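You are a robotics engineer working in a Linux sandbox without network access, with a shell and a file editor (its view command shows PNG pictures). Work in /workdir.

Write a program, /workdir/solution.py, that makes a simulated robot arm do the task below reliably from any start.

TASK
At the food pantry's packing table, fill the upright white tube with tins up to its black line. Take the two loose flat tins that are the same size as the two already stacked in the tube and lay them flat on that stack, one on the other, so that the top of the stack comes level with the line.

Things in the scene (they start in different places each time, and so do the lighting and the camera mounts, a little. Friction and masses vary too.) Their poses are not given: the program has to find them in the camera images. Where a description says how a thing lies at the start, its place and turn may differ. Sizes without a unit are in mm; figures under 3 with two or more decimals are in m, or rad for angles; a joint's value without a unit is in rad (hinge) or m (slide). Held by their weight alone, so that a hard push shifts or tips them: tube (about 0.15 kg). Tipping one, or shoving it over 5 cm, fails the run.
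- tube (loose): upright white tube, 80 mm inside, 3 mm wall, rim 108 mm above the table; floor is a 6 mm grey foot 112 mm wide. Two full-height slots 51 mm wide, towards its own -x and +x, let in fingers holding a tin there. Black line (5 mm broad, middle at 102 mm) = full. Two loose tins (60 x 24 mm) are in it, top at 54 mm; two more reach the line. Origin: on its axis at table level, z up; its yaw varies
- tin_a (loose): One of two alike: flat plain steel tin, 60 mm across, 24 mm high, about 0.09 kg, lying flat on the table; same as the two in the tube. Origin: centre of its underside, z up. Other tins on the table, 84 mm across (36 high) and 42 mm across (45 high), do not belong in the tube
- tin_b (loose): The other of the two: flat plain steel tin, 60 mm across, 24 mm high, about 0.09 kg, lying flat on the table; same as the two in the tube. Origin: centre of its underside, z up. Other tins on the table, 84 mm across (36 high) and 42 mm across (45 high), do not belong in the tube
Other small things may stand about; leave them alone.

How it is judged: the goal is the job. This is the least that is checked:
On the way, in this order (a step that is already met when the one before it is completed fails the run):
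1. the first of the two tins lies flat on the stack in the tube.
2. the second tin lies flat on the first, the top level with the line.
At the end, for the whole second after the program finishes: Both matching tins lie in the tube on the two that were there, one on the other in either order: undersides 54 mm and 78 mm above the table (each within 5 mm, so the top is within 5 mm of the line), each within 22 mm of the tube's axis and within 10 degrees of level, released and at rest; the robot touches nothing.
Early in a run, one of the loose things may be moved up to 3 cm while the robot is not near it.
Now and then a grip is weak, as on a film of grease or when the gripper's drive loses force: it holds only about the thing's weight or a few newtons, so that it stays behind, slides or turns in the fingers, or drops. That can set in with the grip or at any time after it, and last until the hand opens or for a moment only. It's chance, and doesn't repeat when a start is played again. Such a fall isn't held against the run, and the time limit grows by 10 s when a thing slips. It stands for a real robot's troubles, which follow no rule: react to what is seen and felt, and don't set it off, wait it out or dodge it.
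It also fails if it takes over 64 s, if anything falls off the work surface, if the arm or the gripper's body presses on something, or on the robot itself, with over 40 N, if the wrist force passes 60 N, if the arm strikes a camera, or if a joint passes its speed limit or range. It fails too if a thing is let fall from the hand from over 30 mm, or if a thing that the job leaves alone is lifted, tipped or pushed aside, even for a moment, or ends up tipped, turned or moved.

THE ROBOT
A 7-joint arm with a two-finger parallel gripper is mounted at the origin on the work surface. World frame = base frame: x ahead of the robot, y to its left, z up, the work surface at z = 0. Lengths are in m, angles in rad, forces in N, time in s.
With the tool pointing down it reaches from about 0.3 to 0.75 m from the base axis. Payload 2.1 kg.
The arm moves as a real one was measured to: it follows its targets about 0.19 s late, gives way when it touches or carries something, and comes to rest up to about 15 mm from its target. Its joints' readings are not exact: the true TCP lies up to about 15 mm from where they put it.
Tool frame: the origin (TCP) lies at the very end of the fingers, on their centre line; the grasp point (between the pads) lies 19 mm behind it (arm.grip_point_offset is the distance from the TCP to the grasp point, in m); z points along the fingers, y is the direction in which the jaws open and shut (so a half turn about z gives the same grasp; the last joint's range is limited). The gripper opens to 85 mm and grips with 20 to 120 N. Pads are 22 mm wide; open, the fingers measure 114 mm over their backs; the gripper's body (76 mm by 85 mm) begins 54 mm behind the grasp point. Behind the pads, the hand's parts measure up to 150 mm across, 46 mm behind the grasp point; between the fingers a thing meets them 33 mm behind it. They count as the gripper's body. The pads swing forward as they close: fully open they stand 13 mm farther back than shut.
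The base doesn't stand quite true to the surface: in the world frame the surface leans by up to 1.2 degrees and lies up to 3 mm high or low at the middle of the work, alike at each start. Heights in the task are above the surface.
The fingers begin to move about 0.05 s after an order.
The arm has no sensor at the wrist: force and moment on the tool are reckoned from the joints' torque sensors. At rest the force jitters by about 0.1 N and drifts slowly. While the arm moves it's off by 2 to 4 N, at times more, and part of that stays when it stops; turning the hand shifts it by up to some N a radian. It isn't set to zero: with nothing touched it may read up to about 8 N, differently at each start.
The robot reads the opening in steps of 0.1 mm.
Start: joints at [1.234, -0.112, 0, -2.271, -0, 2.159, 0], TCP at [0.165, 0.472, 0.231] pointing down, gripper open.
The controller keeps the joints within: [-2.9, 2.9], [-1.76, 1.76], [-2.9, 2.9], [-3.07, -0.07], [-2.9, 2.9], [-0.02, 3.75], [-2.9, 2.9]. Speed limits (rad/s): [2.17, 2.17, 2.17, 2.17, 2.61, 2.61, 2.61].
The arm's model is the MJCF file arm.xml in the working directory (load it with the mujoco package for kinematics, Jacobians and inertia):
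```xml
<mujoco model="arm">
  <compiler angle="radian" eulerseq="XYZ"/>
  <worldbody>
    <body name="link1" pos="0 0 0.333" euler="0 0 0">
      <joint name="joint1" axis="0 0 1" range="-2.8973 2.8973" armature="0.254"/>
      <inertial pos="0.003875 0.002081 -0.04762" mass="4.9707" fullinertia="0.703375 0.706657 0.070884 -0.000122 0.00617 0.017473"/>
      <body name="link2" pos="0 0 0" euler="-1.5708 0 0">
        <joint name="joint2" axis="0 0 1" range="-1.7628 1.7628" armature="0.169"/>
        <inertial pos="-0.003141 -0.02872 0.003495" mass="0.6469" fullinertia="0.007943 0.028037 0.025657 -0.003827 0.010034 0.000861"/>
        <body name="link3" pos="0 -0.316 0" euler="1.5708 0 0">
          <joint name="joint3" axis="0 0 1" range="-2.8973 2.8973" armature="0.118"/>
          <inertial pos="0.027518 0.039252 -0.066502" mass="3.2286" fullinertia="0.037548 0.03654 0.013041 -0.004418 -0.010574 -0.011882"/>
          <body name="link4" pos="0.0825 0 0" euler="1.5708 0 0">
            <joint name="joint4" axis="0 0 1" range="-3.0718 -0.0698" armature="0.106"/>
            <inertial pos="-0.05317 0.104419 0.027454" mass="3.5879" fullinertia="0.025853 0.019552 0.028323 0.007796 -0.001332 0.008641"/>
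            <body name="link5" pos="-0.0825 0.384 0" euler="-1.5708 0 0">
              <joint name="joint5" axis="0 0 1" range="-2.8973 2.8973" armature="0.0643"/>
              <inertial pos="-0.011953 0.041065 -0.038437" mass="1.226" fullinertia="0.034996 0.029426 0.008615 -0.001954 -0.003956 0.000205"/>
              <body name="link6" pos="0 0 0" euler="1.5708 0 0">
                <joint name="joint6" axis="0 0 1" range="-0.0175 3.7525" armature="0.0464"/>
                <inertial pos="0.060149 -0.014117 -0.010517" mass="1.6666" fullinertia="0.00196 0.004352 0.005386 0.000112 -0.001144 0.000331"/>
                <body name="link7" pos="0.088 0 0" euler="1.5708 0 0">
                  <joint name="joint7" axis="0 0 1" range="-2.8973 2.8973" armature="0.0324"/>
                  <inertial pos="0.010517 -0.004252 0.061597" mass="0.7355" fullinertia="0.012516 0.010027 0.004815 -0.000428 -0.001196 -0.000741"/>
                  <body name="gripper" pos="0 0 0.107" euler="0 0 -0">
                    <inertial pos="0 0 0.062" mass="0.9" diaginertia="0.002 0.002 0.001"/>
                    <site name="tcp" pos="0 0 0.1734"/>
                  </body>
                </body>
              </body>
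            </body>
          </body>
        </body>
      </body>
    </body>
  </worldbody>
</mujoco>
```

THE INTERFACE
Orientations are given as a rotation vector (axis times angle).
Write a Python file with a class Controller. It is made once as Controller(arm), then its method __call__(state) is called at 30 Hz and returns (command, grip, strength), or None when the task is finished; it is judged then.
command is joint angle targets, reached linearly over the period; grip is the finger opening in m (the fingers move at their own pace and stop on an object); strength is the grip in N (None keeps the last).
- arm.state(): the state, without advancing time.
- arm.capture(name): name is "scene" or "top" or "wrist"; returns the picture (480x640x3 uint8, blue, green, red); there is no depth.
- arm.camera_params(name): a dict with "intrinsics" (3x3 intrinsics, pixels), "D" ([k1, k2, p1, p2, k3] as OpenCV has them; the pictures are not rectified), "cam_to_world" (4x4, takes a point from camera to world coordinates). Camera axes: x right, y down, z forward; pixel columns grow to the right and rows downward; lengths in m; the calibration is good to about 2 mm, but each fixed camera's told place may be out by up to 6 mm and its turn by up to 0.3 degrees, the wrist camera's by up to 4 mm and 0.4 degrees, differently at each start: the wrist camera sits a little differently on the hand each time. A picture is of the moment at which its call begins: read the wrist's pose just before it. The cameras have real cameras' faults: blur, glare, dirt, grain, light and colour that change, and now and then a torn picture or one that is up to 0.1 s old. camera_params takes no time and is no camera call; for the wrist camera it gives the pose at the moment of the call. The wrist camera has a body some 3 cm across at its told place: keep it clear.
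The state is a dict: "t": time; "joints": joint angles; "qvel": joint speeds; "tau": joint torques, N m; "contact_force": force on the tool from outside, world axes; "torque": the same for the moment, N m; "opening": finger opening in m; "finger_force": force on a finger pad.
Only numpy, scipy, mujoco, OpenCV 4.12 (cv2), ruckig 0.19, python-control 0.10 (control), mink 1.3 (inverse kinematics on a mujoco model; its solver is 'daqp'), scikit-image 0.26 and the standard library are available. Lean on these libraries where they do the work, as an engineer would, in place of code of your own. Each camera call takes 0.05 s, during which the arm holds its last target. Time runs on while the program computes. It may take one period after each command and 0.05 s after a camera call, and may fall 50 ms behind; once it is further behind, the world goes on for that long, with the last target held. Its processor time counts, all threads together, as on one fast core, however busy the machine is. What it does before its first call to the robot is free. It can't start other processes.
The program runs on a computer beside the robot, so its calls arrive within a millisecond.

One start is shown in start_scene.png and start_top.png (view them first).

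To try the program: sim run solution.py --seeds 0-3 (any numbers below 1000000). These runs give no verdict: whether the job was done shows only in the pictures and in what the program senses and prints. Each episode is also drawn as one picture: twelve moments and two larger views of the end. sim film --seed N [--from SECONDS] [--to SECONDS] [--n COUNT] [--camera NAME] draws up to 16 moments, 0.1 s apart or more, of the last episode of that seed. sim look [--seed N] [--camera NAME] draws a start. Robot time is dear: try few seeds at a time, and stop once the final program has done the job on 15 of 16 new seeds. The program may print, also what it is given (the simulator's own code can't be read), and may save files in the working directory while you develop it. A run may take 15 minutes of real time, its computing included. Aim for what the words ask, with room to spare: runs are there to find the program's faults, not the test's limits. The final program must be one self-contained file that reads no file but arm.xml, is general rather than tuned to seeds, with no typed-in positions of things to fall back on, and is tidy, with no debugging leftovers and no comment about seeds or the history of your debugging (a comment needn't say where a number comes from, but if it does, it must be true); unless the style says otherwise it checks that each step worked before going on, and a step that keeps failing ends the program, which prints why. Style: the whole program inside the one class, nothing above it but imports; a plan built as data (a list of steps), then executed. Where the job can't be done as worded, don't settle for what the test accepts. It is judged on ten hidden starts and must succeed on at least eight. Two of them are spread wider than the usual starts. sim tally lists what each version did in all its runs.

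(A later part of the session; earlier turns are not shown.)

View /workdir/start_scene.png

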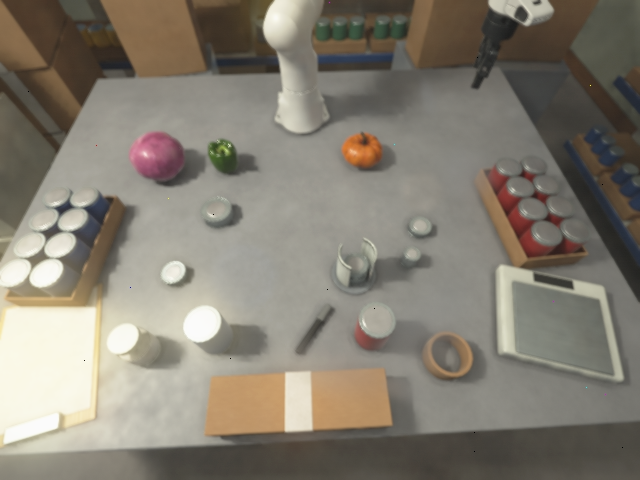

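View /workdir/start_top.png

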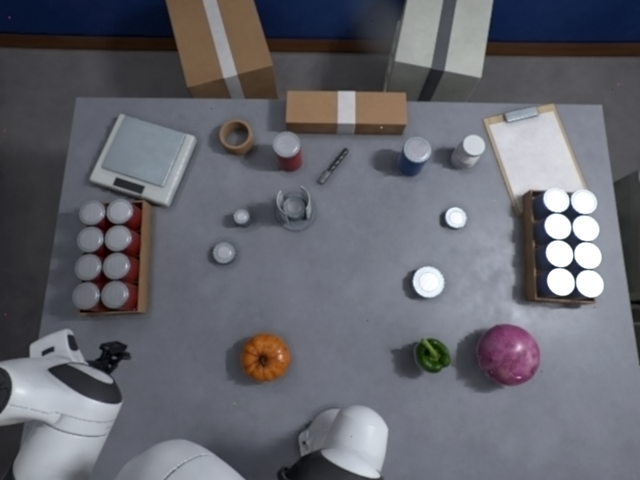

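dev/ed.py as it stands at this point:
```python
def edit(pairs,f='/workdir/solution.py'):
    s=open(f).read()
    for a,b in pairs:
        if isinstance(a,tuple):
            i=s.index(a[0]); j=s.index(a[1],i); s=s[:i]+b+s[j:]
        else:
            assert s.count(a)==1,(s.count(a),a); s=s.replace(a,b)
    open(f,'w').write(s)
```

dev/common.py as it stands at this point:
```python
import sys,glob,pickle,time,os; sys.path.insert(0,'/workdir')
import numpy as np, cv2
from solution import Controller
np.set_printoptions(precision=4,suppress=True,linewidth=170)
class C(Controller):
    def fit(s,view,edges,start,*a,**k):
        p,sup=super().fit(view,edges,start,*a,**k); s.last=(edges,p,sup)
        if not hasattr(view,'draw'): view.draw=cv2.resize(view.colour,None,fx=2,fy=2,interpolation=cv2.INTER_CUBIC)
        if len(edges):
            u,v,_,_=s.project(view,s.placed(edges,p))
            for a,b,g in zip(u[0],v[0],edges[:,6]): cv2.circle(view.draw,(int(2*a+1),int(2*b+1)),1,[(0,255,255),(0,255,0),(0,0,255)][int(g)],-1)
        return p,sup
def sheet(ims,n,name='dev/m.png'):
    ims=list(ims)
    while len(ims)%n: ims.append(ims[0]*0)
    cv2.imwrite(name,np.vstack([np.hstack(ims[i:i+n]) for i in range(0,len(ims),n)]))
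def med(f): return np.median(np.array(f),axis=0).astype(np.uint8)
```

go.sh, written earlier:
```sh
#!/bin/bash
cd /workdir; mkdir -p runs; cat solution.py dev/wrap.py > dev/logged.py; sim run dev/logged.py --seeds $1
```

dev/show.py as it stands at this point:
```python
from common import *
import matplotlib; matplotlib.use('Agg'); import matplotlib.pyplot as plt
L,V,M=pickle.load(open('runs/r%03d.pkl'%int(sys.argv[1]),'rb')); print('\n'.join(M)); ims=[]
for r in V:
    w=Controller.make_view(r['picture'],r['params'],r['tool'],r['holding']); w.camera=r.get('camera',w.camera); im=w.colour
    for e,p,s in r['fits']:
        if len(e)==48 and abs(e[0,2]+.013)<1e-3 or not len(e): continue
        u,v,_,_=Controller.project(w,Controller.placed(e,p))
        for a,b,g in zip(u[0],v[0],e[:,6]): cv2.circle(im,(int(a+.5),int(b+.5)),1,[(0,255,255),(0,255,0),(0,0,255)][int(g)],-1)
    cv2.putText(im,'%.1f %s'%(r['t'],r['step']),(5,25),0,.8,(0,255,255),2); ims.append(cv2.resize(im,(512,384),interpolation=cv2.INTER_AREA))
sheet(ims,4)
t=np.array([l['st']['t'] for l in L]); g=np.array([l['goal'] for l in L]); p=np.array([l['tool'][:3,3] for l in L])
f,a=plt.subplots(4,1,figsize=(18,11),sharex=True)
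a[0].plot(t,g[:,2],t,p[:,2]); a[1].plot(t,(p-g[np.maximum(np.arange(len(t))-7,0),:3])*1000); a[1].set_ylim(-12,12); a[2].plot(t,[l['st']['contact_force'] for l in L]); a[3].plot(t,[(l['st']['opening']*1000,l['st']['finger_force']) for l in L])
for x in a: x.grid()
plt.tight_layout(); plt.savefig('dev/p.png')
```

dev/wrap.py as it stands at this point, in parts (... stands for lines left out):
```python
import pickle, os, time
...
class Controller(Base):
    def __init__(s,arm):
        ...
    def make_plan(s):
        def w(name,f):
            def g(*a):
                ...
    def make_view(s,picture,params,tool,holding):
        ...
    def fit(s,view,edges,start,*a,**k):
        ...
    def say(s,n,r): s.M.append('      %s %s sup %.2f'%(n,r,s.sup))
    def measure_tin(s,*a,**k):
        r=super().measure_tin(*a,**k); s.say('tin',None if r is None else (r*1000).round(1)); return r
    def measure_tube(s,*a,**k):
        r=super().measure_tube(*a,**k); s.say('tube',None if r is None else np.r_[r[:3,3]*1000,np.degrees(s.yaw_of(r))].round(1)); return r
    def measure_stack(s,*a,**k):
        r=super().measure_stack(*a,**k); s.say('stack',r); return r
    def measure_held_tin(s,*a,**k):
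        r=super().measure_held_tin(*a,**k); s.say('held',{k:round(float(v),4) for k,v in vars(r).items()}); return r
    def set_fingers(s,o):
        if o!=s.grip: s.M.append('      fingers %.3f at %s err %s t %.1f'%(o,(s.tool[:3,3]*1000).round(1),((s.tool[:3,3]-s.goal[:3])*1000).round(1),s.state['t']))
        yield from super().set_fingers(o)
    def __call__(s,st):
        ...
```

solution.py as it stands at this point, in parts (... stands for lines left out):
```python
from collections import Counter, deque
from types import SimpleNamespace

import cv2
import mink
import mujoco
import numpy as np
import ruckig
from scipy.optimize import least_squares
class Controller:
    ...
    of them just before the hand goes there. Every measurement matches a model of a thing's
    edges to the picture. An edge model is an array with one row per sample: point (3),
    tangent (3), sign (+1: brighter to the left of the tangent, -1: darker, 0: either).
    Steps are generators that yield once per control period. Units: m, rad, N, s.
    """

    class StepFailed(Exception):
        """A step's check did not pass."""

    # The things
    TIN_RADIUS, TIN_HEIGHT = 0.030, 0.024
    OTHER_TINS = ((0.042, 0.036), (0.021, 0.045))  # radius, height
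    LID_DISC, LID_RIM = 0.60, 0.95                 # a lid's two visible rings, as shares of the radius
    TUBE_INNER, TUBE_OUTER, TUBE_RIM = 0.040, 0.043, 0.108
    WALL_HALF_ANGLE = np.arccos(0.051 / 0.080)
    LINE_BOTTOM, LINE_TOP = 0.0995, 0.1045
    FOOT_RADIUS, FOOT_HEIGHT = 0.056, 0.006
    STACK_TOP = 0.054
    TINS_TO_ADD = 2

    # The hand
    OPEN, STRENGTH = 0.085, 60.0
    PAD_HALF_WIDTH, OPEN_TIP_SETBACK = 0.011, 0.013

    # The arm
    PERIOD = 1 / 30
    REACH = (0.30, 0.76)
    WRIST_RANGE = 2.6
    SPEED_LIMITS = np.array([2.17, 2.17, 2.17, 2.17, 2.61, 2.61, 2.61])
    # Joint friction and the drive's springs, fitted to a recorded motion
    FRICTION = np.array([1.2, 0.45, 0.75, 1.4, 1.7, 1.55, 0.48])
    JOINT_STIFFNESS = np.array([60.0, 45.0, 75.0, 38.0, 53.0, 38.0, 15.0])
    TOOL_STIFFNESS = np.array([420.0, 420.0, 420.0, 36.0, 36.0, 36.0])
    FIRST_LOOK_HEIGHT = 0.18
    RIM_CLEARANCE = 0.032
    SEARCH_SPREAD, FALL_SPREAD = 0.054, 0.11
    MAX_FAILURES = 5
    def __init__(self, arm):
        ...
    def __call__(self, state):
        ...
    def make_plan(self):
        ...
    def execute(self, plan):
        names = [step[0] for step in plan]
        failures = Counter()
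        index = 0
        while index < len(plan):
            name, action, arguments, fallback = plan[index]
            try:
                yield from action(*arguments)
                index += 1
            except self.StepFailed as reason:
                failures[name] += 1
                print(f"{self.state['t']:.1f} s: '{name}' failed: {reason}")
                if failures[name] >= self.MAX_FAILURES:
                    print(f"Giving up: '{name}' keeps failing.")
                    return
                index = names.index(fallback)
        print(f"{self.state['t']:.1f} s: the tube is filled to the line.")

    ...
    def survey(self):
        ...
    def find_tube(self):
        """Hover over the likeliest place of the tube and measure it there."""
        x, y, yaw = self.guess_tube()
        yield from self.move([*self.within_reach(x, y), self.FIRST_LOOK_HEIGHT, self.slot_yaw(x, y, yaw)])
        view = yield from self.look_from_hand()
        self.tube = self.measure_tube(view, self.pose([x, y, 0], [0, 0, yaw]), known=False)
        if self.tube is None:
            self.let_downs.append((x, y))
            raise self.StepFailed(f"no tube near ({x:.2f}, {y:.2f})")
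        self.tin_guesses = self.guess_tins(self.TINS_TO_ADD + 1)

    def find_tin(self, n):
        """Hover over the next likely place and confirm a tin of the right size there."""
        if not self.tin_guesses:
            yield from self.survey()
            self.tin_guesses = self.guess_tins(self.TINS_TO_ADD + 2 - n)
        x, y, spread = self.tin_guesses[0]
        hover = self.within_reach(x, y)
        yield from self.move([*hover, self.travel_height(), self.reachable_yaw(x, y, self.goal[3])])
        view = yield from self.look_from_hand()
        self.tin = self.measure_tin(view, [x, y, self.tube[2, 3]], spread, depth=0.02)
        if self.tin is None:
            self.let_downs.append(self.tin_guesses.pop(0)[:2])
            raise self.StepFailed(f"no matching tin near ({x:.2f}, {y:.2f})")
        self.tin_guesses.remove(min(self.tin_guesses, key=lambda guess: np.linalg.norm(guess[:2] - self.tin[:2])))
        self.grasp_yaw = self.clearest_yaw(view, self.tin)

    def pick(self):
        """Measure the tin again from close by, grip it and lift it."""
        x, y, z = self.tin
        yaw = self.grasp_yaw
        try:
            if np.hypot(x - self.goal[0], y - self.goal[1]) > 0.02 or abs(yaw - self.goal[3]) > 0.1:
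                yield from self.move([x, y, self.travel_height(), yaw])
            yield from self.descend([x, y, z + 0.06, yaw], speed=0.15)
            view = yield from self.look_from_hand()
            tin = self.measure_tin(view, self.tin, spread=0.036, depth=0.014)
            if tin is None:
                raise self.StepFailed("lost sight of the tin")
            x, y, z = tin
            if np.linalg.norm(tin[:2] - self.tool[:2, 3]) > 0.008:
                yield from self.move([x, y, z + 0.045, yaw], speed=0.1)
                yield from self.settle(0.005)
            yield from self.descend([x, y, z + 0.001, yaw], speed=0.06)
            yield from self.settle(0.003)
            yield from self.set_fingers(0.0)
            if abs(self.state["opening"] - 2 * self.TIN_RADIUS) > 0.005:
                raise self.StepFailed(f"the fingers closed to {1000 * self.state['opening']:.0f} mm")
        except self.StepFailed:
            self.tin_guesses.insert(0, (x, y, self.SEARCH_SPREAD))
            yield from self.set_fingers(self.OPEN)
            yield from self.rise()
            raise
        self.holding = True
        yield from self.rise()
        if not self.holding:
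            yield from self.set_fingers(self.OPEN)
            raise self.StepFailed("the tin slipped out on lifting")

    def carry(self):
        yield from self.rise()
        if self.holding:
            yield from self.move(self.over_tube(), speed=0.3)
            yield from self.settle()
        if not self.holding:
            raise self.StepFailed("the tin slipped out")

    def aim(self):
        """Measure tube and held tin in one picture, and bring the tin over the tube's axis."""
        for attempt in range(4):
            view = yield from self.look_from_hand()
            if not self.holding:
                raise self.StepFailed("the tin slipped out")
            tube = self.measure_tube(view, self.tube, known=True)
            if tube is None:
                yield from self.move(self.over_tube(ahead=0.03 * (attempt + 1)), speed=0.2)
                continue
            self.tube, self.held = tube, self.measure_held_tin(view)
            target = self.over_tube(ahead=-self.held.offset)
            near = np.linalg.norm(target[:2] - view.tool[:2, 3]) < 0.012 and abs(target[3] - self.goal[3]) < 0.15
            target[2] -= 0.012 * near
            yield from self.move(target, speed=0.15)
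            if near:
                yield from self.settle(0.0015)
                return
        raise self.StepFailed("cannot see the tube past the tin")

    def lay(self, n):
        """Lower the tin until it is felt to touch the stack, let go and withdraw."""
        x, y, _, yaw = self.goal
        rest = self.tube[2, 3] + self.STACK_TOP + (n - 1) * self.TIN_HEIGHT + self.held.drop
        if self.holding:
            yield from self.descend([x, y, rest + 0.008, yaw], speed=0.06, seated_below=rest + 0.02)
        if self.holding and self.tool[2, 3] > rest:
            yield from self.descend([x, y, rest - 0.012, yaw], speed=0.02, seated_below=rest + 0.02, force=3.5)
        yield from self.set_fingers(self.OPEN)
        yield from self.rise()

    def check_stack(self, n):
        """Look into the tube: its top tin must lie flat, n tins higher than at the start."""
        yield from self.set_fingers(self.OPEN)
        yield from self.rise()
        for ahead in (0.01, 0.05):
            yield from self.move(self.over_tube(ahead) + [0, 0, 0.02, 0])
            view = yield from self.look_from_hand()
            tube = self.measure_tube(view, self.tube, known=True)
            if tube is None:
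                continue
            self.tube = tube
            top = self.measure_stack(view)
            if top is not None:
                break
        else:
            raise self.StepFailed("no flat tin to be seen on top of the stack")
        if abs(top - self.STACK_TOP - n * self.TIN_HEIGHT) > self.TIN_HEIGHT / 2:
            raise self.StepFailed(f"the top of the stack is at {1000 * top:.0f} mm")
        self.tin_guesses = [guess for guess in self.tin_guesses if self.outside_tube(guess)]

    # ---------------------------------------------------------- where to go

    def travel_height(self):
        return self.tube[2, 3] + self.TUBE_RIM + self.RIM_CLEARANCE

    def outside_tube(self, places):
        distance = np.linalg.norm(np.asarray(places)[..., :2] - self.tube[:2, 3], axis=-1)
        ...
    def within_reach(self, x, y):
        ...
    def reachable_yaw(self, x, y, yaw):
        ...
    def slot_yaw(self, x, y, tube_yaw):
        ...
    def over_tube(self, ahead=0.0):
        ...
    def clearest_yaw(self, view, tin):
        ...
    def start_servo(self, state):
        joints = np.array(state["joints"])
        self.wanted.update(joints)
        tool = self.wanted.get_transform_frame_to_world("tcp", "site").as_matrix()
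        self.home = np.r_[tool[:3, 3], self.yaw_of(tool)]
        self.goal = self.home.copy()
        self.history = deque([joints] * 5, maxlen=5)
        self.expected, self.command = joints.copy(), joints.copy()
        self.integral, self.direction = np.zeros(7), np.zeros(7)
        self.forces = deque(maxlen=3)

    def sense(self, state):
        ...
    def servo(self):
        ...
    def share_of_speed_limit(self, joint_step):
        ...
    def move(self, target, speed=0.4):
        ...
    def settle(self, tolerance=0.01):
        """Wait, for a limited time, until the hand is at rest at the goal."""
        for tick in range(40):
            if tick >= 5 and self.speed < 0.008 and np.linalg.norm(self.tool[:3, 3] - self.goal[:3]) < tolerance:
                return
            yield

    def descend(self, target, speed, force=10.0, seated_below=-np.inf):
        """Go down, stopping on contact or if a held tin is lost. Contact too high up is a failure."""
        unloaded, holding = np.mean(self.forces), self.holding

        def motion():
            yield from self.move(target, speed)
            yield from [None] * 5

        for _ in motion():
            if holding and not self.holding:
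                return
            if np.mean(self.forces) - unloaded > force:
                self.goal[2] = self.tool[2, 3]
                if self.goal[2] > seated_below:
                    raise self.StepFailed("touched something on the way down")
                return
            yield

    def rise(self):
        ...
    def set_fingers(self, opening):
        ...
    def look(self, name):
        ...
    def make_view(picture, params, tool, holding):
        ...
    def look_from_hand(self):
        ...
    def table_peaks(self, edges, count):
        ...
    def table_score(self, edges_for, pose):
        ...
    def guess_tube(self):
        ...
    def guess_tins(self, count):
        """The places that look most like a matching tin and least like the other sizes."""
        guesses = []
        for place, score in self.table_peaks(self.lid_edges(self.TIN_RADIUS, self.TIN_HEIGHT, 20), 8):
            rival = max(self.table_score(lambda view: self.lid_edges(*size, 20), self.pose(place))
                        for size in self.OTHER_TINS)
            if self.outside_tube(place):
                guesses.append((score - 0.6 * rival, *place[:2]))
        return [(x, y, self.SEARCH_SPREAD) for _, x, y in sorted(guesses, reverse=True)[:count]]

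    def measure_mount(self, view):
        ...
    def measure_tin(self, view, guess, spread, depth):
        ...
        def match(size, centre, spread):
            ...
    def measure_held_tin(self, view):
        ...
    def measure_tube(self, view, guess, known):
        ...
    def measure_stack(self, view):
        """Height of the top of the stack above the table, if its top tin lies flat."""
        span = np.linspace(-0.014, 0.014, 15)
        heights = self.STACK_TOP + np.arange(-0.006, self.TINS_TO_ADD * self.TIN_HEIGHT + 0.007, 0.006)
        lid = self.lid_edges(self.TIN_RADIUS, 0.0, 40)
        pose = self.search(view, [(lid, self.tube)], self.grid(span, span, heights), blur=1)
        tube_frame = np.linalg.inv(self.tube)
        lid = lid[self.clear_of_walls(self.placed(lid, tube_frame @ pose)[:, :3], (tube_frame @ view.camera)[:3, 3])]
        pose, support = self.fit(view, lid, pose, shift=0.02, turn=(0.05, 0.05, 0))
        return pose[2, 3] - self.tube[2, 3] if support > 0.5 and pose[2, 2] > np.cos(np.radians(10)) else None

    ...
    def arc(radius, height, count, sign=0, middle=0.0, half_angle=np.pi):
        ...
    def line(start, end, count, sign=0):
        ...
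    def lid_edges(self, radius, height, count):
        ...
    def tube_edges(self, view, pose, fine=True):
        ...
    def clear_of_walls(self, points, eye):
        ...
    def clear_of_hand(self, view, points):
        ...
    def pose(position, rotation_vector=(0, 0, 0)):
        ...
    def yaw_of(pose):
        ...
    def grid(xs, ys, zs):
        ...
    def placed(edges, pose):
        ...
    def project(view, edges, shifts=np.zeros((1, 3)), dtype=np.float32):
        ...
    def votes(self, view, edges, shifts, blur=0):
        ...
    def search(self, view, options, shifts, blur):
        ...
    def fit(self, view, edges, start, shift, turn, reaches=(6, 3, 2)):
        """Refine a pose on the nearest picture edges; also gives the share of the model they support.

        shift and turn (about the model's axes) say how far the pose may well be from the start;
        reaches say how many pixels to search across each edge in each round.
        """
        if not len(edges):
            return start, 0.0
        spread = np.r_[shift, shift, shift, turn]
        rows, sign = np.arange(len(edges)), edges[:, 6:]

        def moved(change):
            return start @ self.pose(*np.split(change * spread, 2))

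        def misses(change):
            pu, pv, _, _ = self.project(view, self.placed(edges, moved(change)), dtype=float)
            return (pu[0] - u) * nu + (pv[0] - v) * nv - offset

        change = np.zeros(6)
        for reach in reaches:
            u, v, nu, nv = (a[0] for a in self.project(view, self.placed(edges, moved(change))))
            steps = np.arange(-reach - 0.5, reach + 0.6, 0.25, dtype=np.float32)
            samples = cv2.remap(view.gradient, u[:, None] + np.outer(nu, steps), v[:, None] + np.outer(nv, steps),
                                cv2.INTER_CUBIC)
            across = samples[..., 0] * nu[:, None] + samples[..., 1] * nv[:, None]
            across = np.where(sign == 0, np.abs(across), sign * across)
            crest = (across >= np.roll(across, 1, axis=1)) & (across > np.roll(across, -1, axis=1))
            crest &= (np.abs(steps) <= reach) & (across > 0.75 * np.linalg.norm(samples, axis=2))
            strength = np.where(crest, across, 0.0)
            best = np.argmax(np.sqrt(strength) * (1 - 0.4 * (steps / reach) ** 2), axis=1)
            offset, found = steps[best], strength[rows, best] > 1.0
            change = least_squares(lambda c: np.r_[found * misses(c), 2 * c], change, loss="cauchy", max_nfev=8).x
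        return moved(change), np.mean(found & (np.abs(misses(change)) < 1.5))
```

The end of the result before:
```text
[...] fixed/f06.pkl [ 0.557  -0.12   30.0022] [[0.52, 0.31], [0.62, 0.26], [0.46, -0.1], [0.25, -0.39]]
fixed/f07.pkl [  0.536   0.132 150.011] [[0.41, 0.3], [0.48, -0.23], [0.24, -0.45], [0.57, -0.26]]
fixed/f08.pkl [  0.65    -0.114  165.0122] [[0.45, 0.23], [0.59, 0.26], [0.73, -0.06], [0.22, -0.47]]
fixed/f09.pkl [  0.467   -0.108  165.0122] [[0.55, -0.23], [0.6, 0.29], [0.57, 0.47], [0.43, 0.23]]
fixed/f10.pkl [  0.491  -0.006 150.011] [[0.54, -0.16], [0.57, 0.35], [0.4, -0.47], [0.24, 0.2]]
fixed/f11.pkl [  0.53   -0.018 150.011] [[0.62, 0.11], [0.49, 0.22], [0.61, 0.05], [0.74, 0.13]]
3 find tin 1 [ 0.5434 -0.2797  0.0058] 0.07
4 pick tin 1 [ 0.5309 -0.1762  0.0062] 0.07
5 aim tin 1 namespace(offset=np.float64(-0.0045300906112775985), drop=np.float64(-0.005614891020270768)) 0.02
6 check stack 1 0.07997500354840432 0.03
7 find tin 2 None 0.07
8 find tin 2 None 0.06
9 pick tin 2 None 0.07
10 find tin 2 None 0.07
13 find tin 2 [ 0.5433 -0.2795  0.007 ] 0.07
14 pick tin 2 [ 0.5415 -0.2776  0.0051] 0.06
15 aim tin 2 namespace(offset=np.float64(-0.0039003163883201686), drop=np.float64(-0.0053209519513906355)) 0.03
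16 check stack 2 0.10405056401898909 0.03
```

```bash
cd /workdir; cat > dev/e2.py <<'E'
from ed import edit
edit([
("self.guess_tins(self.TINS_TO_ADD + 1)","self.guess_tins(self.TINS_TO_ADD)"),
('''self.guess_tins(self.TINS_TO_ADD + 2 - n)
''','''self.guess_tins(self.TINS_TO_ADD + 1 - n)
        if not self.tin_guesses:
            raise self.StepFailed("nothing like a tin on the table")
'''),
('''            if self.outside_tube(place):
                guesses.append((score - 0.6 * rival, *place[:2]))''','''            if score > 0.22 and self.outside_tube(place):
                guesses.append((score - 0.6 * max(rival, 0.35), *place[:2]))'''),
('''        hover = self.within_reach(x, y)
        yield from self.move([*hover, self.travel_height(), self.reachable_yaw(x, y, self.goal[3])])
''','''        yaw = self.reachable_yaw(x, y, self.goal[3])
        yield from self.move([*self.within_reach(x, y), self.travel_height() + 0.02, yaw])
'''),
])
E
cd dev; python e2.py; cd ..; dev/go.sh 20-23; cat > dev/msg.py <<'E'
import pickle,sys
for a in sys.argv[1:]:
    print('==',a); print('\n'.join(pickle.load(open('runs/r%03d.pkl'%int(a),'rb'))[2]))
E
python dev/msg.py 1 2 3 4
```

```text
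seed 20: ran (37.0 s, 0.55 s of it while the program computed)
  peaks (forces smoothed over 0.04 s; joint_speed as a share of its limit): {'wrist_N': 10.16, 'joint_speed': 0.56}
  printed:
    35.6 s: the tube is filled to the line.
    runs/r004.pkl
seed 21: ran (34.83 s, 0.51 s of it while the program computed)
  peaks (forces smoothed over 0.04 s; joint_speed as a share of its limit): {'wrist_N': 11.34, 'joint_speed': 0.55}
  printed:
    33.4 s: the tube is filled to the line.
    runs/r002.pkl
seed 22: ran (34.31 s, 0.42 s of it while the program computed)
  peaks (forces smoothed over 0.04 s; joint_speed as a share of its limit): {'wrist_N': 12.09, 'joint_speed': 0.62}
  printed:
    32.9 s: the tube is filled to the line.
    runs/r003.pkl
seed 23: ran (35.71 s, 0.53 s of it while the program computed)
  peaks (forces smoothed over 0.04 s; joint_speed as a share of its limit): {'wrist_N': 12.59, 'joint_speed': 0.58}
  printed:
    34.3 s: the tube is filled to the line.
    runs/r001.pkl
seed 20 drawn, picture: /workdir/pics/film_23_20.png
seed 21 drawn, picture: /workdir/pics/film_23_21.png
seed 22 drawn, picture: /workdir/pics/film_23_22.png
seed 23 drawn, picture: /workdir/pics/film_23_23.png
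4 run
== 1
0.0 survey
0.2 find tube
      tube [683.3 -33.8   8.6 153.7] sup 0.79
2.7 find tin 1
      tin [434.3 213.2  13.5] sup 0.37
4.6 pick tin 1
      tin [431.4 214.6   9.9] sup 0.39
      fingers 0.000 at [432.5 216.1  11. ] err [1.  1.5 0. ] t 8.6
10.2 carry tin 1
11.9 aim tin 1
      tube [682.3 -34.8  14.3 152.9] sup 0.76
      held {'offset': -0.0023, 'drop': 0.0027} sup 0.87
13.9 lay tin 1
      fingers 0.085 at [683.8 -32.3  63.8] err [0.5 0.4 4.9] t 16.7
18.0 check stack 1
      tube [683.2 -33.8   7.7 153.6] sup 0.80
      stack 0.08110791532895974 sup 0.89
19.0 find tin 2
      tin [585.4 208.8  16.5] sup 0.40
20.6 pick tin 2
      tin [583.5 210.2  11.7] sup 0.33
      fingers 0.000 at [584.6 211.1  13.5] err [1.  0.9 0.8] t 24.5
26.1 carry tin 2
27.8 aim tin 2
      tube [682.3 -34.8  15.  152.6] sup 0.71
      held {'offset': -0.0016, 'drop': 0.0039} sup 0.85
29.8 lay tin 2
      fingers 0.085 at [683.5 -33.5  90. ] err [ 0.4 -0.1  5.1] t 32.1
33.3 check stack 2
      tube [683.1 -33.7   7.1 153.4] sup 0.75
      stack 0.10664178725133507 sup 0.84
== 2
0.0 survey
0.2 find tube
      tube [ 611.3 -102.7    6.8  152.6] sup 0.80
2.9 find tin 1
      tin [598.9 251.4  12.3] sup 0.57
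5.0 pick tin 1
      tin [596.3 251.5  11.3] sup 0.48
      fingers 0.000 at [596.4 251.4  13.2] err [ 0.1 -0.1  0.9] t 8.5
10.1 carry tin 1
12.1 aim tin 1
      tube [ 610.2 -102.6    7.1  159.1] sup 0.72
      held {'offset': -0.0005, 'drop': 0.0035} sup 0.83
14.2 lay tin 1
      fingers 0.085 at [ 611.3 -102.3   64.3] err [ 1.  -0.2  0. ] t 16.5
17.8 check stack 1
      tube [ 610.9 -102.8    6.6  152.4] sup 0.84
      stack 0.07694686005527318 sup 0.89
18.6 find tin 2
      tin [527.3 133.    9.9] sup 0.57
20.2 pick tin 2
      tin [524.9 133.5   7.8] sup 0.46
      fingers 0.000 at [525.8 134.4   9.4] err [0.9 0.9 0.6] t 24.1
25.6 carry tin 2
27.3 aim tin 2
      tube [ 610.  -102.9    9.4  152.6] sup 0.78
      held {'offset': -0.0017, 'drop': 0.0023} sup 0.89
29.3 lay tin 2
      fingers 0.085 at [ 611.7 -101.5   86.2] err [ 0.9 -0.1  0. ] t 31.4
32.6 check stack 2
      tube [ 610.9 -102.9    6.5  152.4] sup 0.78
      stack 0.1014481815079222 sup 0.93
== 3
0.0 survey
0.2 find tube
      tube [534.2  37.7   8.   11.2] sup 0.82
2.5 find tin 1
      tin [492.1 331.1  15. ] sup 0.39
4.5 pick tin 1
      tin [489.2 331.9  13.4] sup 0.45
      fingers 0.000 at [489.5 332.   15.5] err [0.3 0.1 1. ] t 8.5
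10.1 carry tin 1
11.9 aim tin 1
      tube [533.9  36.8  14.   10.5] sup 0.82
      held {'offset': -0.0007, 'drop': 0.003} sup 0.94
13.7 lay tin 1
      fingers 0.085 at [534.4  37.2  66.8] err [ 0.7 -0.2  0. ] t 16.1
17.4 check stack 1
      tube [534.3  37.6   7.7  11.2] sup 0.84
      stack 0.07730498719483331 sup 0.94
18.2 find tin 2
      tin [ 441.5 -210.9    7.8] sup 0.48
19.9 pick tin 2
      tin [ 439.8 -208.     5. ] sup 0.40
      fingers 0.000 at [ 441.3 -208.4    6.1] err [ 1.4 -0.4  0.1] t 23.8
25.4 carry tin 2
27.1 aim tin 2
      tube [533.2  37.7   8.5  11.8] sup 0.87
      held {'offset': 0.0002, 'drop': 0.0007} sup 0.80
29.1 lay tin 2
      fingers 0.085 at [533.2  37.4  87.4] err [-0.  -0.1  0. ] t 30.9
32.1 check stack 2
      tube [534.2  37.8   7.9  11.3] sup 0.84
      stack 0.10339071542359386 sup 0.90
== 4
0.0 survey
0.2 find tube
      tube [630.7 -85.6   6.7   2.3] sup 0.83
2.9 find tin 1
      tin [ 571.  -413.8    6.9] sup 0.50
5.1 pick tin 1
      tin [ 569.2 -411.     4.6] sup 0.31
      fingers 0.000 at [ 569.2 -409.8    5.6] err [0.1 1.2 0. ] t 8.7
10.3 carry tin 1
12.8 aim tin 1
      tube [629.9 -86.   10.4   3.6] sup 0.85
      held {'offset': -0.0003, 'drop': 0.0008} sup 0.80
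14.8 lay tin 1
      fingers 0.085 at [630.9 -85.7  62.8] err [ 1.  -0.1  0. ] t 17.1
18.4 check stack 1
      tube [630.6 -85.7   6.9   2.3] sup 0.81
      stack 0.08135459225118172 sup 0.93
19.3 find tin 2
      tin [582.8 266.5  15.1] sup 0.35
21.6 pick tin 2
      tin [580.8 266.8  12. ] sup 0.35
      fingers 0.000 at [581.4 267.1  14.2] err [0.6 0.3 1.2] t 25.8
27.3 carry tin 2
29.5 aim tin 2
      tube [630.2 -86.4  14.    1.2] sup 0.77
      held {'offset': -0.001, 'drop': 0.0053} sup 0.85
31.4 lay tin 2
      fingers 0.085 at [630.5 -85.5  89.7] err [ 0.4 -0.1  0. ] t 33.5
34.8 check stack 2
      tube [630.6 -85.5   6.4   2.2] sup 0.85
      stack 0.10315503872459905 sup 0.91
```

```bash
cd /workdir; python dev/show.py 2 >/dev/null
```

View /workdir/dev/m.png

View /workdir/pics/film_23_20.png

View /workdir/dev/p.png

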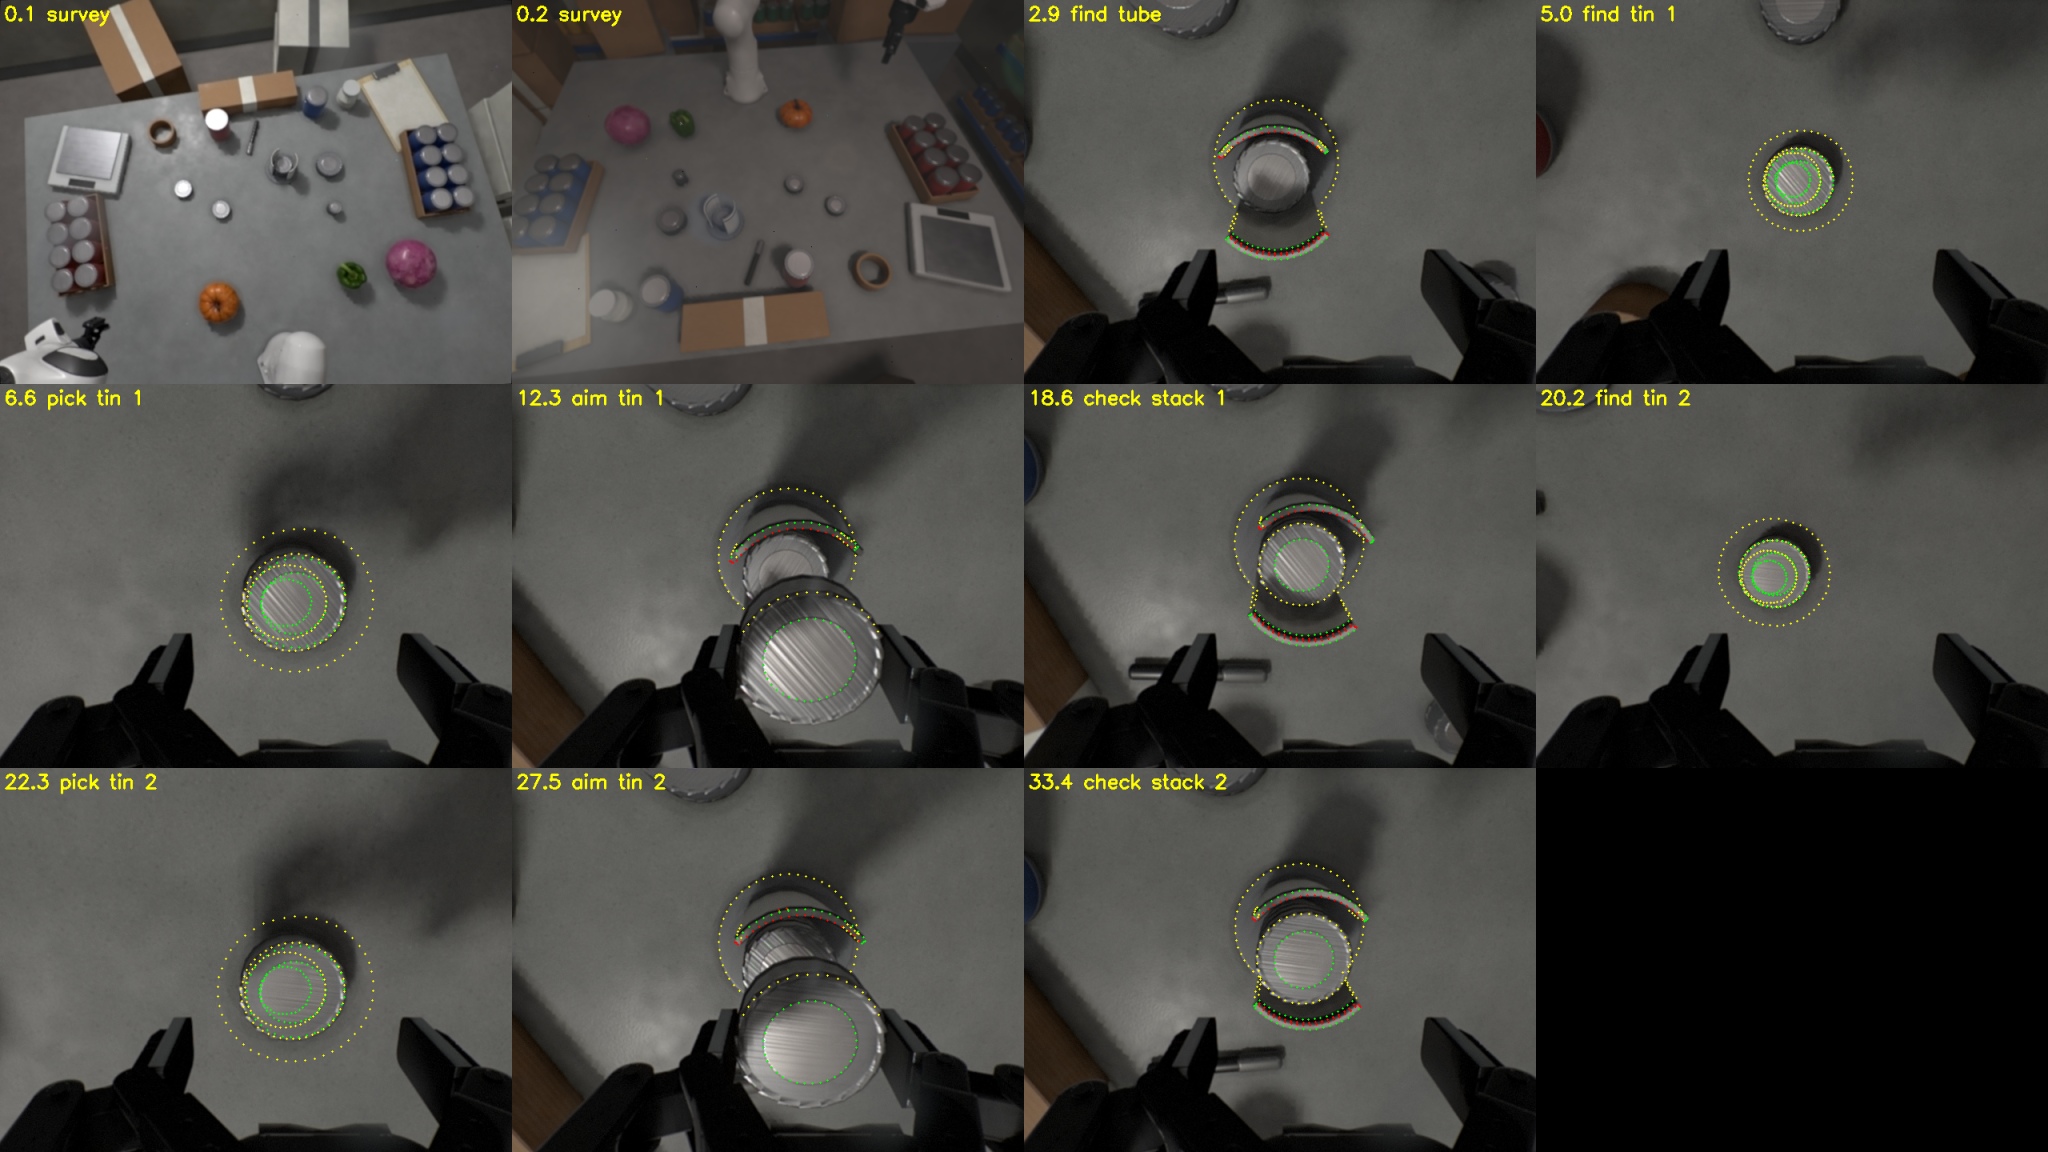

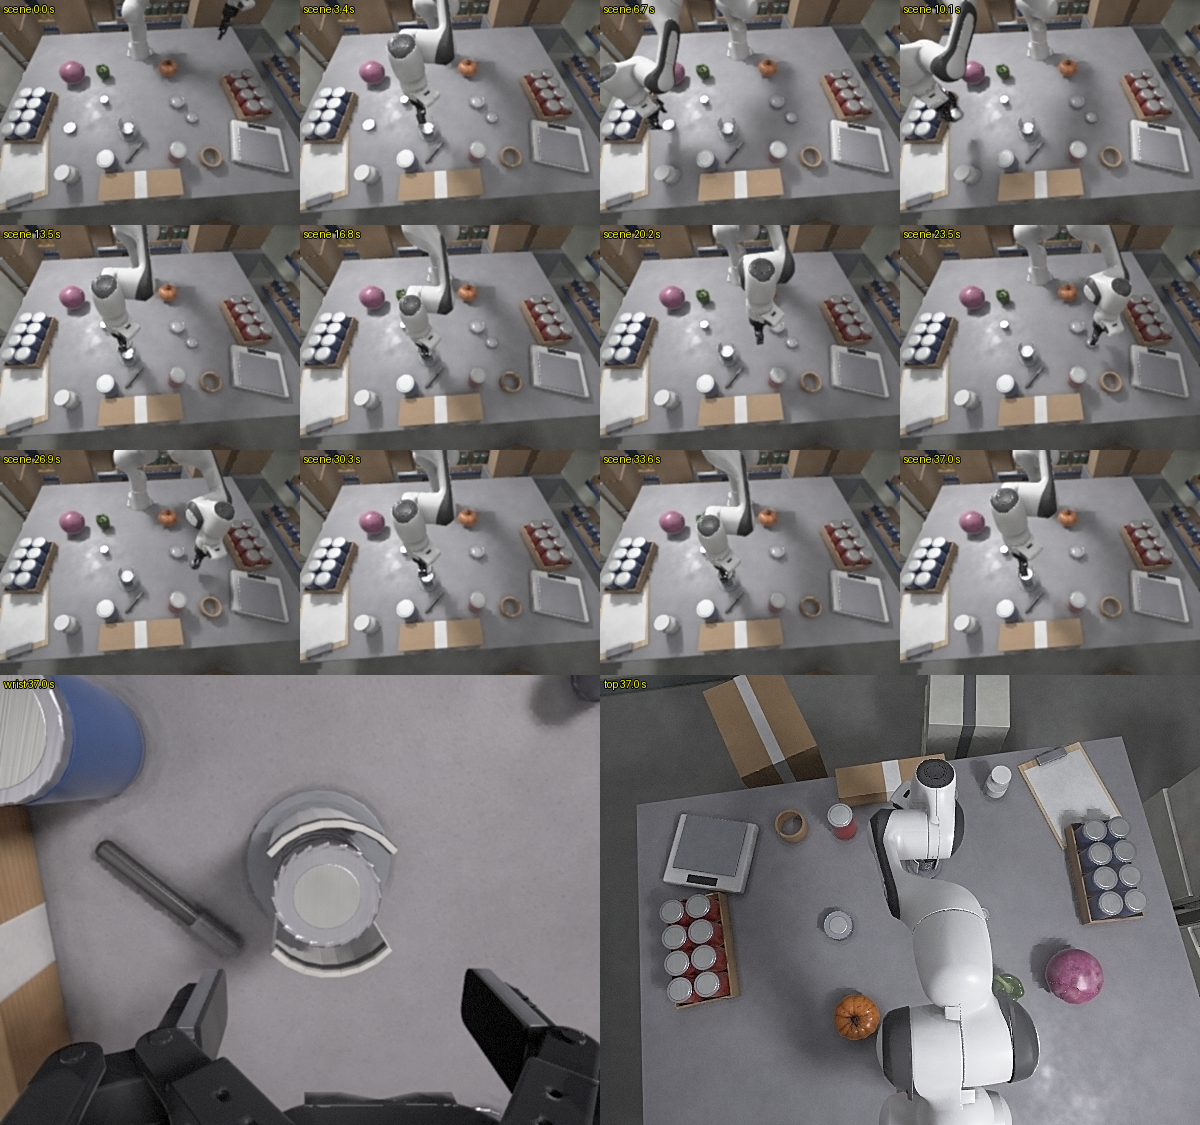

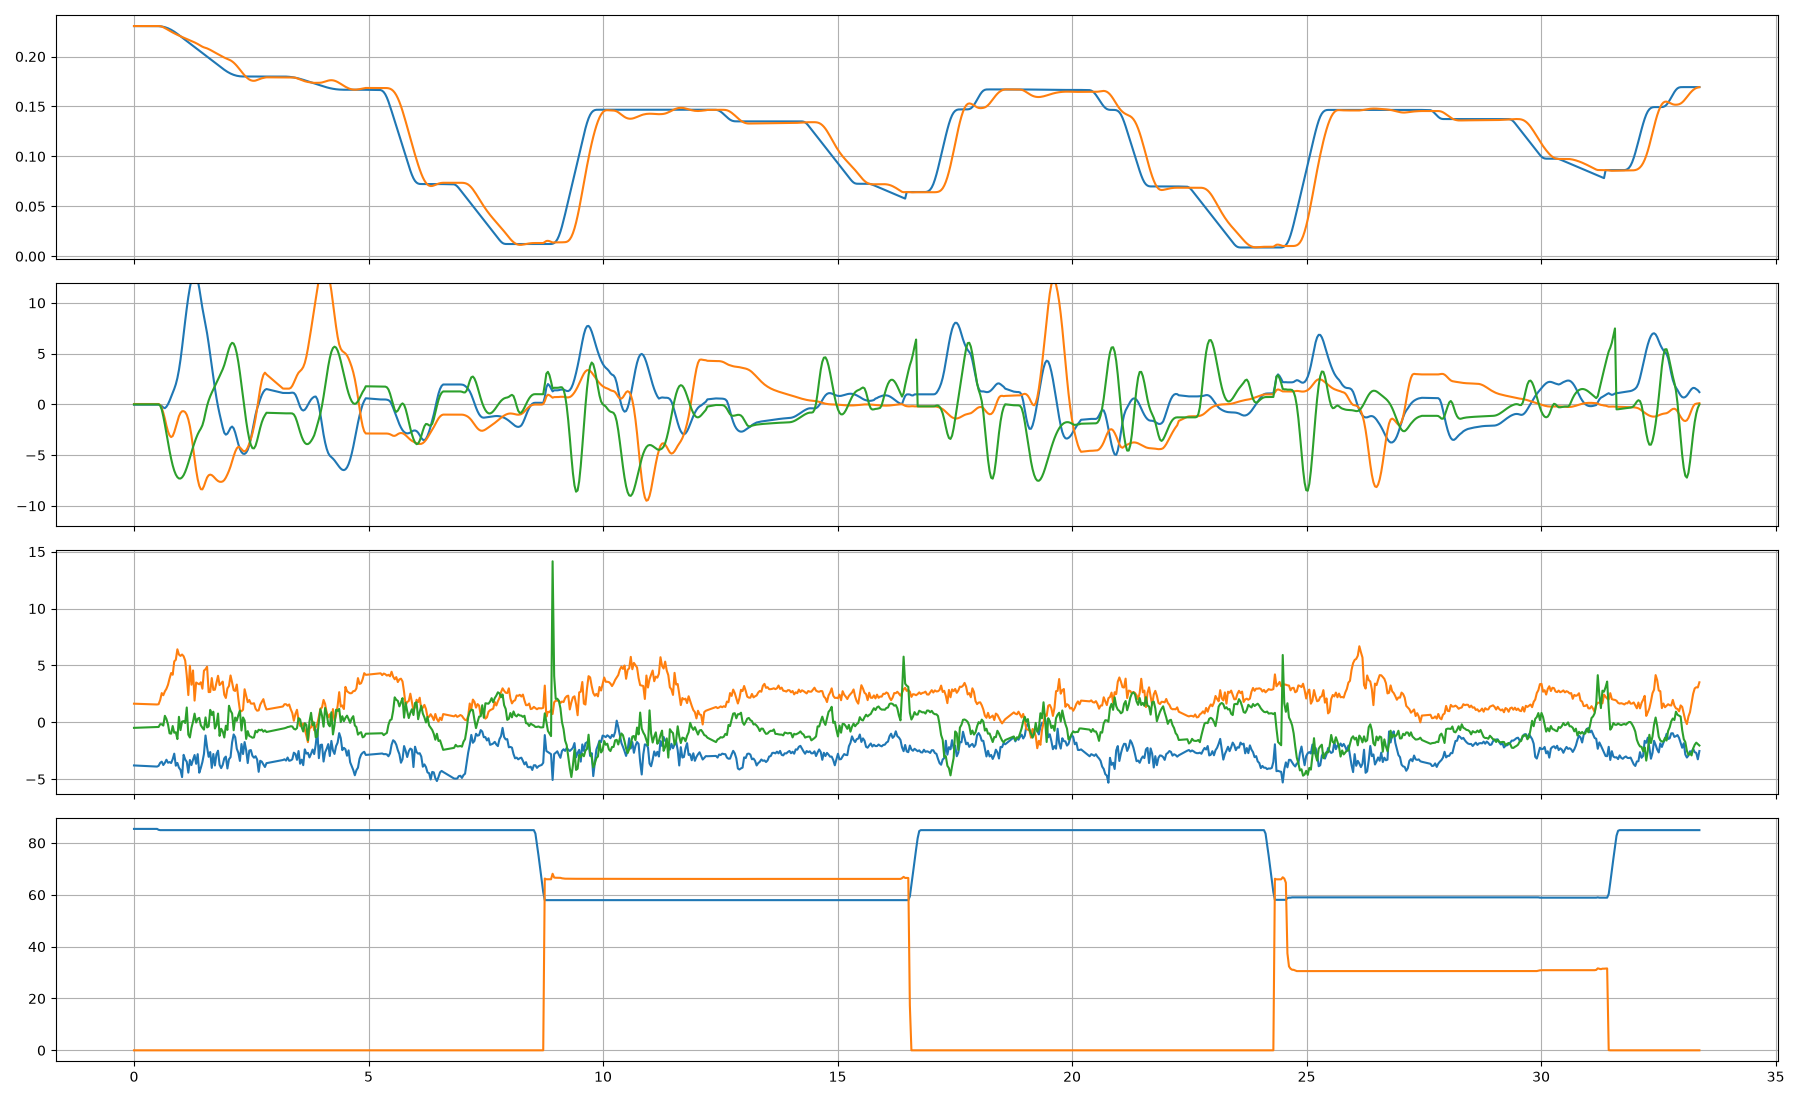

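```bash
cd /workdir; cat > dev/e3.py <<'E'
from ed import edit
edit([
(("    def aim(self)","    # ---------------------------------------------------------- where"),'''    def aim(self):
        """Measure tube and held tin in one picture, and bring the tin over the tube's axis."""
        view = yield from self.look_from_hand()
        if not self.holding:
            raise self.StepFailed("the tin slipped out")
        tube = self.confirm_tube(view)
        if tube is None:
            yield from self.move(self.over_tube(ahead=0.1) + [0, 0, 0.02, 0], speed=0.2)
            tube = self.measure_tube((yield from self.look_from_hand()), self.tube)
            self.tube = self.tube if tube is None else tube
            raise self.StepFailed("the tube is not where it was")
        self.tube, self.held = tube, self.measure_held_tin(view)
        yield from self.move(self.over_tube(ahead=-self.held.offset) + [0, 0, self.held.drop - 0.012, 0], speed=0.15)
        yield from self.settle(0.002)

    def lay(self, n):
        """Lower the tin until it is felt to touch the stack, let go and withdraw."""
        x, y, _, yaw = self.goal
        rest = self.tube[2, 3] + self.STACK_TOP + (n - 1) * self.TIN_HEIGHT + self.held.drop
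        for height, speed, force in ((rest + 0.008, 0.06, 8.0), (rest - 0.012, 0.02, 3.5)):
            if self.holding and (yield from self.descend([x, y, height, yaw], speed, force)):
                if self.goal[2] > rest + 0.015:
                    raise self.StepFailed("the tin caught on something above the stack")
                break
        yield from self.set_fingers(self.OPEN)
        yield from self.rise(speed=0.09)

    def check_stack(self, n):
        """Look into the tube: its top tin must lie flat, n tins higher than at the start."""
        yield from self.set_fingers(self.OPEN)
        for ahead in (0.01, 0.06, 0.035):
            yield from self.move(self.over_tube(ahead) + [0, 0, 0.02, 0])
            view = yield from self.look_from_hand()
            tube = self.measure_tube(view, self.tube)
            if tube is not None:
                self.tube = tube
                top = self.measure_stack(view)
                if top is not None:
                    break
        else:
            raise self.CannotGoOn("no flat tin to be seen on top of the stack")
        if abs(top - self.STACK_TOP - n * self.TIN_HEIGHT) > self.TIN_HEIGHT / 2:
            raise self.StepFailed(f"the top of the stack is at {1000 * top:.0f} mm")
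        self.tin_guesses = [guess for guess in self.tin_guesses if self.outside_tube(guess)]

'''),
('''        """A step's check did not pass."""
''','''        """A step's check did not pass."""

    class CannotGoOn(StepFailed):
        """A failure that trying again will not mend."""
'''),
('''                if failures[name] >= self.MAX_FAILURES:
                    print(f"Giving up: '{name}' keeps failing.")
''','''                if failures[name] >= self.MAX_FAILURES or isinstance(reason, self.CannotGoOn):
                    print(f"Giving up at '{name}': {reason}")
'''),
("[0, 0, yaw]), known=False)","[0, 0, yaw]))"),
('''            yield from self.descend([x, y, z + 0.06, yaw], speed=0.15)
''','''            if (yield from self.descend([x, y, z + 0.06, yaw], speed=0.15, force=10.0)):
                raise self.StepFailed("touched something above the tin")
'''),
('''            yield from self.descend([x, y, z + 0.001, yaw], speed=0.06)
''','''            if (yield from self.descend([x, y, z - 0.001, yaw], speed=0.06, force=8.0)) and self.goal[2] > z + 0.008:
                raise self.StepFailed("touched something beside the tin")
'''),
(("    def descend","    def set_fingers"),'''    def descend(self, target, speed, force):
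        """Go down, stopping on contact or if a held tin is lost. Tells whether there was contact."""
        unloaded, holding = np.mean(self.forces), self.holding
        for _ in chain(self.move(target, speed), range(self.LAG_TICKS)):
            if holding and not self.holding:
                break
            if np.mean(self.forces) - unloaded > force:
                self.goal[2] = self.tool[2, 3]
                return True
            yield
        return False

    def rise(self, speed=0.15):
        if self.goal[2] < self.travel_height() - 0.002:
            yield from self.move([*self.goal[:2], self.travel_height(), self.goal[3]], speed)

'''),
("from types import","from itertools import chain\nfrom types import"),
("    PERIOD = 1 / 30\n","    PERIOD, LAG_TICKS = 1 / 30, 5\n"),
("if tick >= 5 and self.speed < 0.008 and np.linalg.norm(self.tool[:3, 3] - self.goal[:3]) < tolerance:",
 "miss = np.linalg.norm(self.tool[:3, 3] - self.goal[:3])\n            if tick >= self.LAG_TICKS and self.speed < 0.008 and miss < tolerance:"),
("deque([joints] * 5, maxlen=5)","deque([joints] * self.LAG_TICKS, maxlen=self.LAG_TICKS)"),
(("    def measure_tube","    def measure_stack"),'''    def measure_tube(self, view, guess):
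        """The tube's pose near the guess, from a view that shows both its walls."""
        span = np.arange(-self.SEARCH_SPREAD, self.SEARCH_SPREAD + 0.001, 0.0025)
        pose = guess
        for fine, turns, shifts in (
                (False, np.arange(-90, 90, 15), self.grid(span, span, [-0.01, 0, 0.01])),
                (True, np.arange(-12, 13, 3), self.grid(*[np.linspace(-0.003, 0.003, 7)] * 2, np.linspace(-0.008, 0.008, 5)))):
            poses = [pose @ self.pose([0, 0, 0], [0, 0, turn]) for turn in np.radians(turns)]
            pose = self.search(view, [(self.tube_edges(view, p, fine), p) for p in poses], shifts, blur=0 if fine else 2)
        edges = self.tube_edges(view, pose)
        pose, support = self.fit(view, edges, pose, shift=0.01, turn=(0.02, 0.02, 0.2), reaches=(3, 2, 2))
        if support < 0.5 or len(edges) < 120:
            return None
        mouth = np.array([0, 0, self.LINE_BOTTOM, 1])
        return self.pose((pose @ mouth - mouth)[:3], [0, 0, self.yaw_of(pose)])

    def confirm_tube(self, view):
        """The tube's place, refined from the part that shows past a held tin; None if it has moved."""
        span = np.linspace(-0.012, 0.012, 25)
        edges = self.tube_edges(view, self.tube)
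        pose = self.search(view, [(edges, self.tube)], self.grid(span, span, [0]), blur=0)
        pose, support = self.fit(view, edges, pose, shift=(0.01, 0.01, 0), turn=(0.01, 0.01, 0), reaches=(3, 2))
        mouth = np.array([0, 0, self.LINE_BOTTOM, 1])
        shift = ((pose - self.tube) @ mouth)[:3]
        return self.pose(shift) @ self.tube if support > 0.45 and np.linalg.norm(shift) < 0.006 else None

'''),
("        spread = np.r_[shift, shift, shift, turn]","        spread = np.r_[np.broadcast_to(shift, 3), turn]"),
('''        return pose[2, 3] - self.tube[2, 3] if support > 0.5 and''','''        return pose[2, 3] - self.tube[2, 3] if support > 0.45 and'''),
])
edit([("    def measure_stack(s","    def confirm_tube(s,*a,**k):\n        r=super().confirm_tube(*a,**k); s.say('confirm',None if r is None else np.r_[r[:3,3]*1000].round(1)); return r\n    def measure_stack(s"),
("r=super().measure_tin(*a,**k); s.say('tin',None if r is None else (r*1000).round(1)); return r","r=super().measure_tin(*a,**k); s.say('tin',(None if r is None else (r*1000).round(1),[round(float(f[2]),2) for f in a[0].rec['fits'][-3:]])); return r")],'/workdir/dev/wrap.py')
E
cd dev; python e3.py; cd ..
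cat > dev/t7.py <<'E'
from common import *
c=C(None); rng=np.random.default_rng(0)
for f in sorted(glob.glob('runs/*.pkl')):
  L,V,M=pickle.load(open(f,'rb'))
  for i,r in enumerate(V):
    if r['tool'] is None or r['tube'] is None: continue
    w=c.make_view(r['picture'],r['params'],r['tool'],r['holding']); w.camera=r['camera']; T=c.tube=r['tube']; s=r['step']; t=time.process_time()
    if 'aim' in s:
        o=c.confirm_tube(w); print(f,s,None if o is None else (o-T)[:3,3]*1000,round(c.last[2],2),end=' false: ')
        for a in range(6):
            c.tube=c.pose(np.r_[np.cos(a),np.sin(a),0]*rng.uniform(.01,.03))@T; o=c.confirm_tube(w); print(o is not None,round(c.last[2],2),end=' ')
        print()
    if 'check' in s:
        a=rng.uniform(0,6.3); o=c.measure_tube(w,c.pose([.04*np.cos(a),.04*np.sin(a),-.007])@T@c.pose([0,0,0],[0,0,a])); print(f,s,None if o is None else ((o-T)[:3,3]*1000,np.degrees(c.yaw_of(o)-c.yaw_of(T)).round(1)),round(c.last[2],2),len(c.last[0]),round(time.process_time()-t,2))
E
python dev/t7.py
```

```text
runs/r000.pkl aim tin 1 [-1.1624  0.0342 -0.0019] 0.8 false: False 0.35 False 0.87 False 0.82 False 0.82 False 0.16 False 0.23 
runs/r000.pkl check stack 1 (array([ 1.0406, -0.095 ,  2.2567]), np.float64(-181.2)) 0.78 190 0.16
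runs/r000.pkl aim tin 2 [-0.9342 -0.2596 -0.0025] 0.76 false: False 0.33 False 0.4 True 0.56 False 0.19 False 0.73 False 0.28 
runs/r000.pkl check stack 2 (array([0.9511, 0.0679, 0.6877]), np.float64(-0.8)) 0.79 191 0.15
runs/r001.pkl aim tin 1 [-0.854  -0.0352 -0.007 ] 0.81 false: False 0.19 False 0.82 False 0.19 False 0.31 False 0.81 False 0.42 
runs/r001.pkl check stack 1 (array([ 0.931 ,  0.9552, -6.5605]), np.float64(0.8)) 0.8 191 0.15
runs/r001.pkl aim tin 2 [-0.7314  0.2431 -0.0074] 0.82 false: False 0.81 False 0.45 False 0.3 False 0.31 False 0.41 False 0.25 
runs/r001.pkl check stack 2 (array([ 0.7136,  1.0257, -7.837 ]), np.float64(0.8)) 0.76 191 0.15
runs/r002.pkl aim tin 1 [-1.1376  0.0326 -0.0033] 0.75 false: False 0.24 False 0.34 False 0.24 False 0.2 False 0.74 False 0.21 
runs/r002.pkl check stack 1 (array([ 0.6126, -0.3035, -0.4461]), np.float64(-186.7)) 0.83 187 0.15
runs/r002.pkl aim tin 2 [-0.7655  0.1826 -0.0027] 0.76 false: False 0.33 False 0.42 False 0.29 False 0.19 False 0.53 False 0.26 
runs/r002.pkl check stack 2 (array([ 0.8146, -0.0513, -2.7559]), np.float64(-180.2)) 0.8 189 0.15
runs/r003.pkl aim tin 1 [-0.9837  0.0993 -0.0149] 0.85 false: False 0.27 False 0.62 False 0.36 False 0.26 False 0.79 False 0.26 
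runs/r003.pkl check stack 1 (array([ 0.2943,  0.8258, -6.241 ]), np.float64(0.7)) 0.83 191 0.15
runs/r003.pkl aim tin 2 [-1.2116  0.0993 -0.0179] 0.91 false: False 0.27 False 0.33 False 0.78 False 0.22 False 0.87 False 0.51 
runs/r003.pkl check stack 2 (array([ 0.8419,  0.0679, -0.5675]), np.float64(-0.5)) 0.84 188 0.15
runs/r004.pkl aim tin 1 [-1.0875  0.2296 -0.0179] 0.84 false: False 0.34 False 0.28 False 0.7 False 0.84 False 0.51 False 0.47 
runs/r004.pkl check stack 1 (array([ 0.5764,  0.4425, -3.8482]), np.float64(-1.4)) 0.85 190 0.14
runs/r004.pkl aim tin 2 [-0.8881  0.3031 -0.0114] 0.78 false: False 0.31 False 0.74 False 0.41 False 0.7 False 0.17 False 0.46 
runs/r004.pkl check stack 2 (array([ 0.294 ,  0.8548, -7.6364]), np.float64(0.8)) 0.82 189 0.14
```

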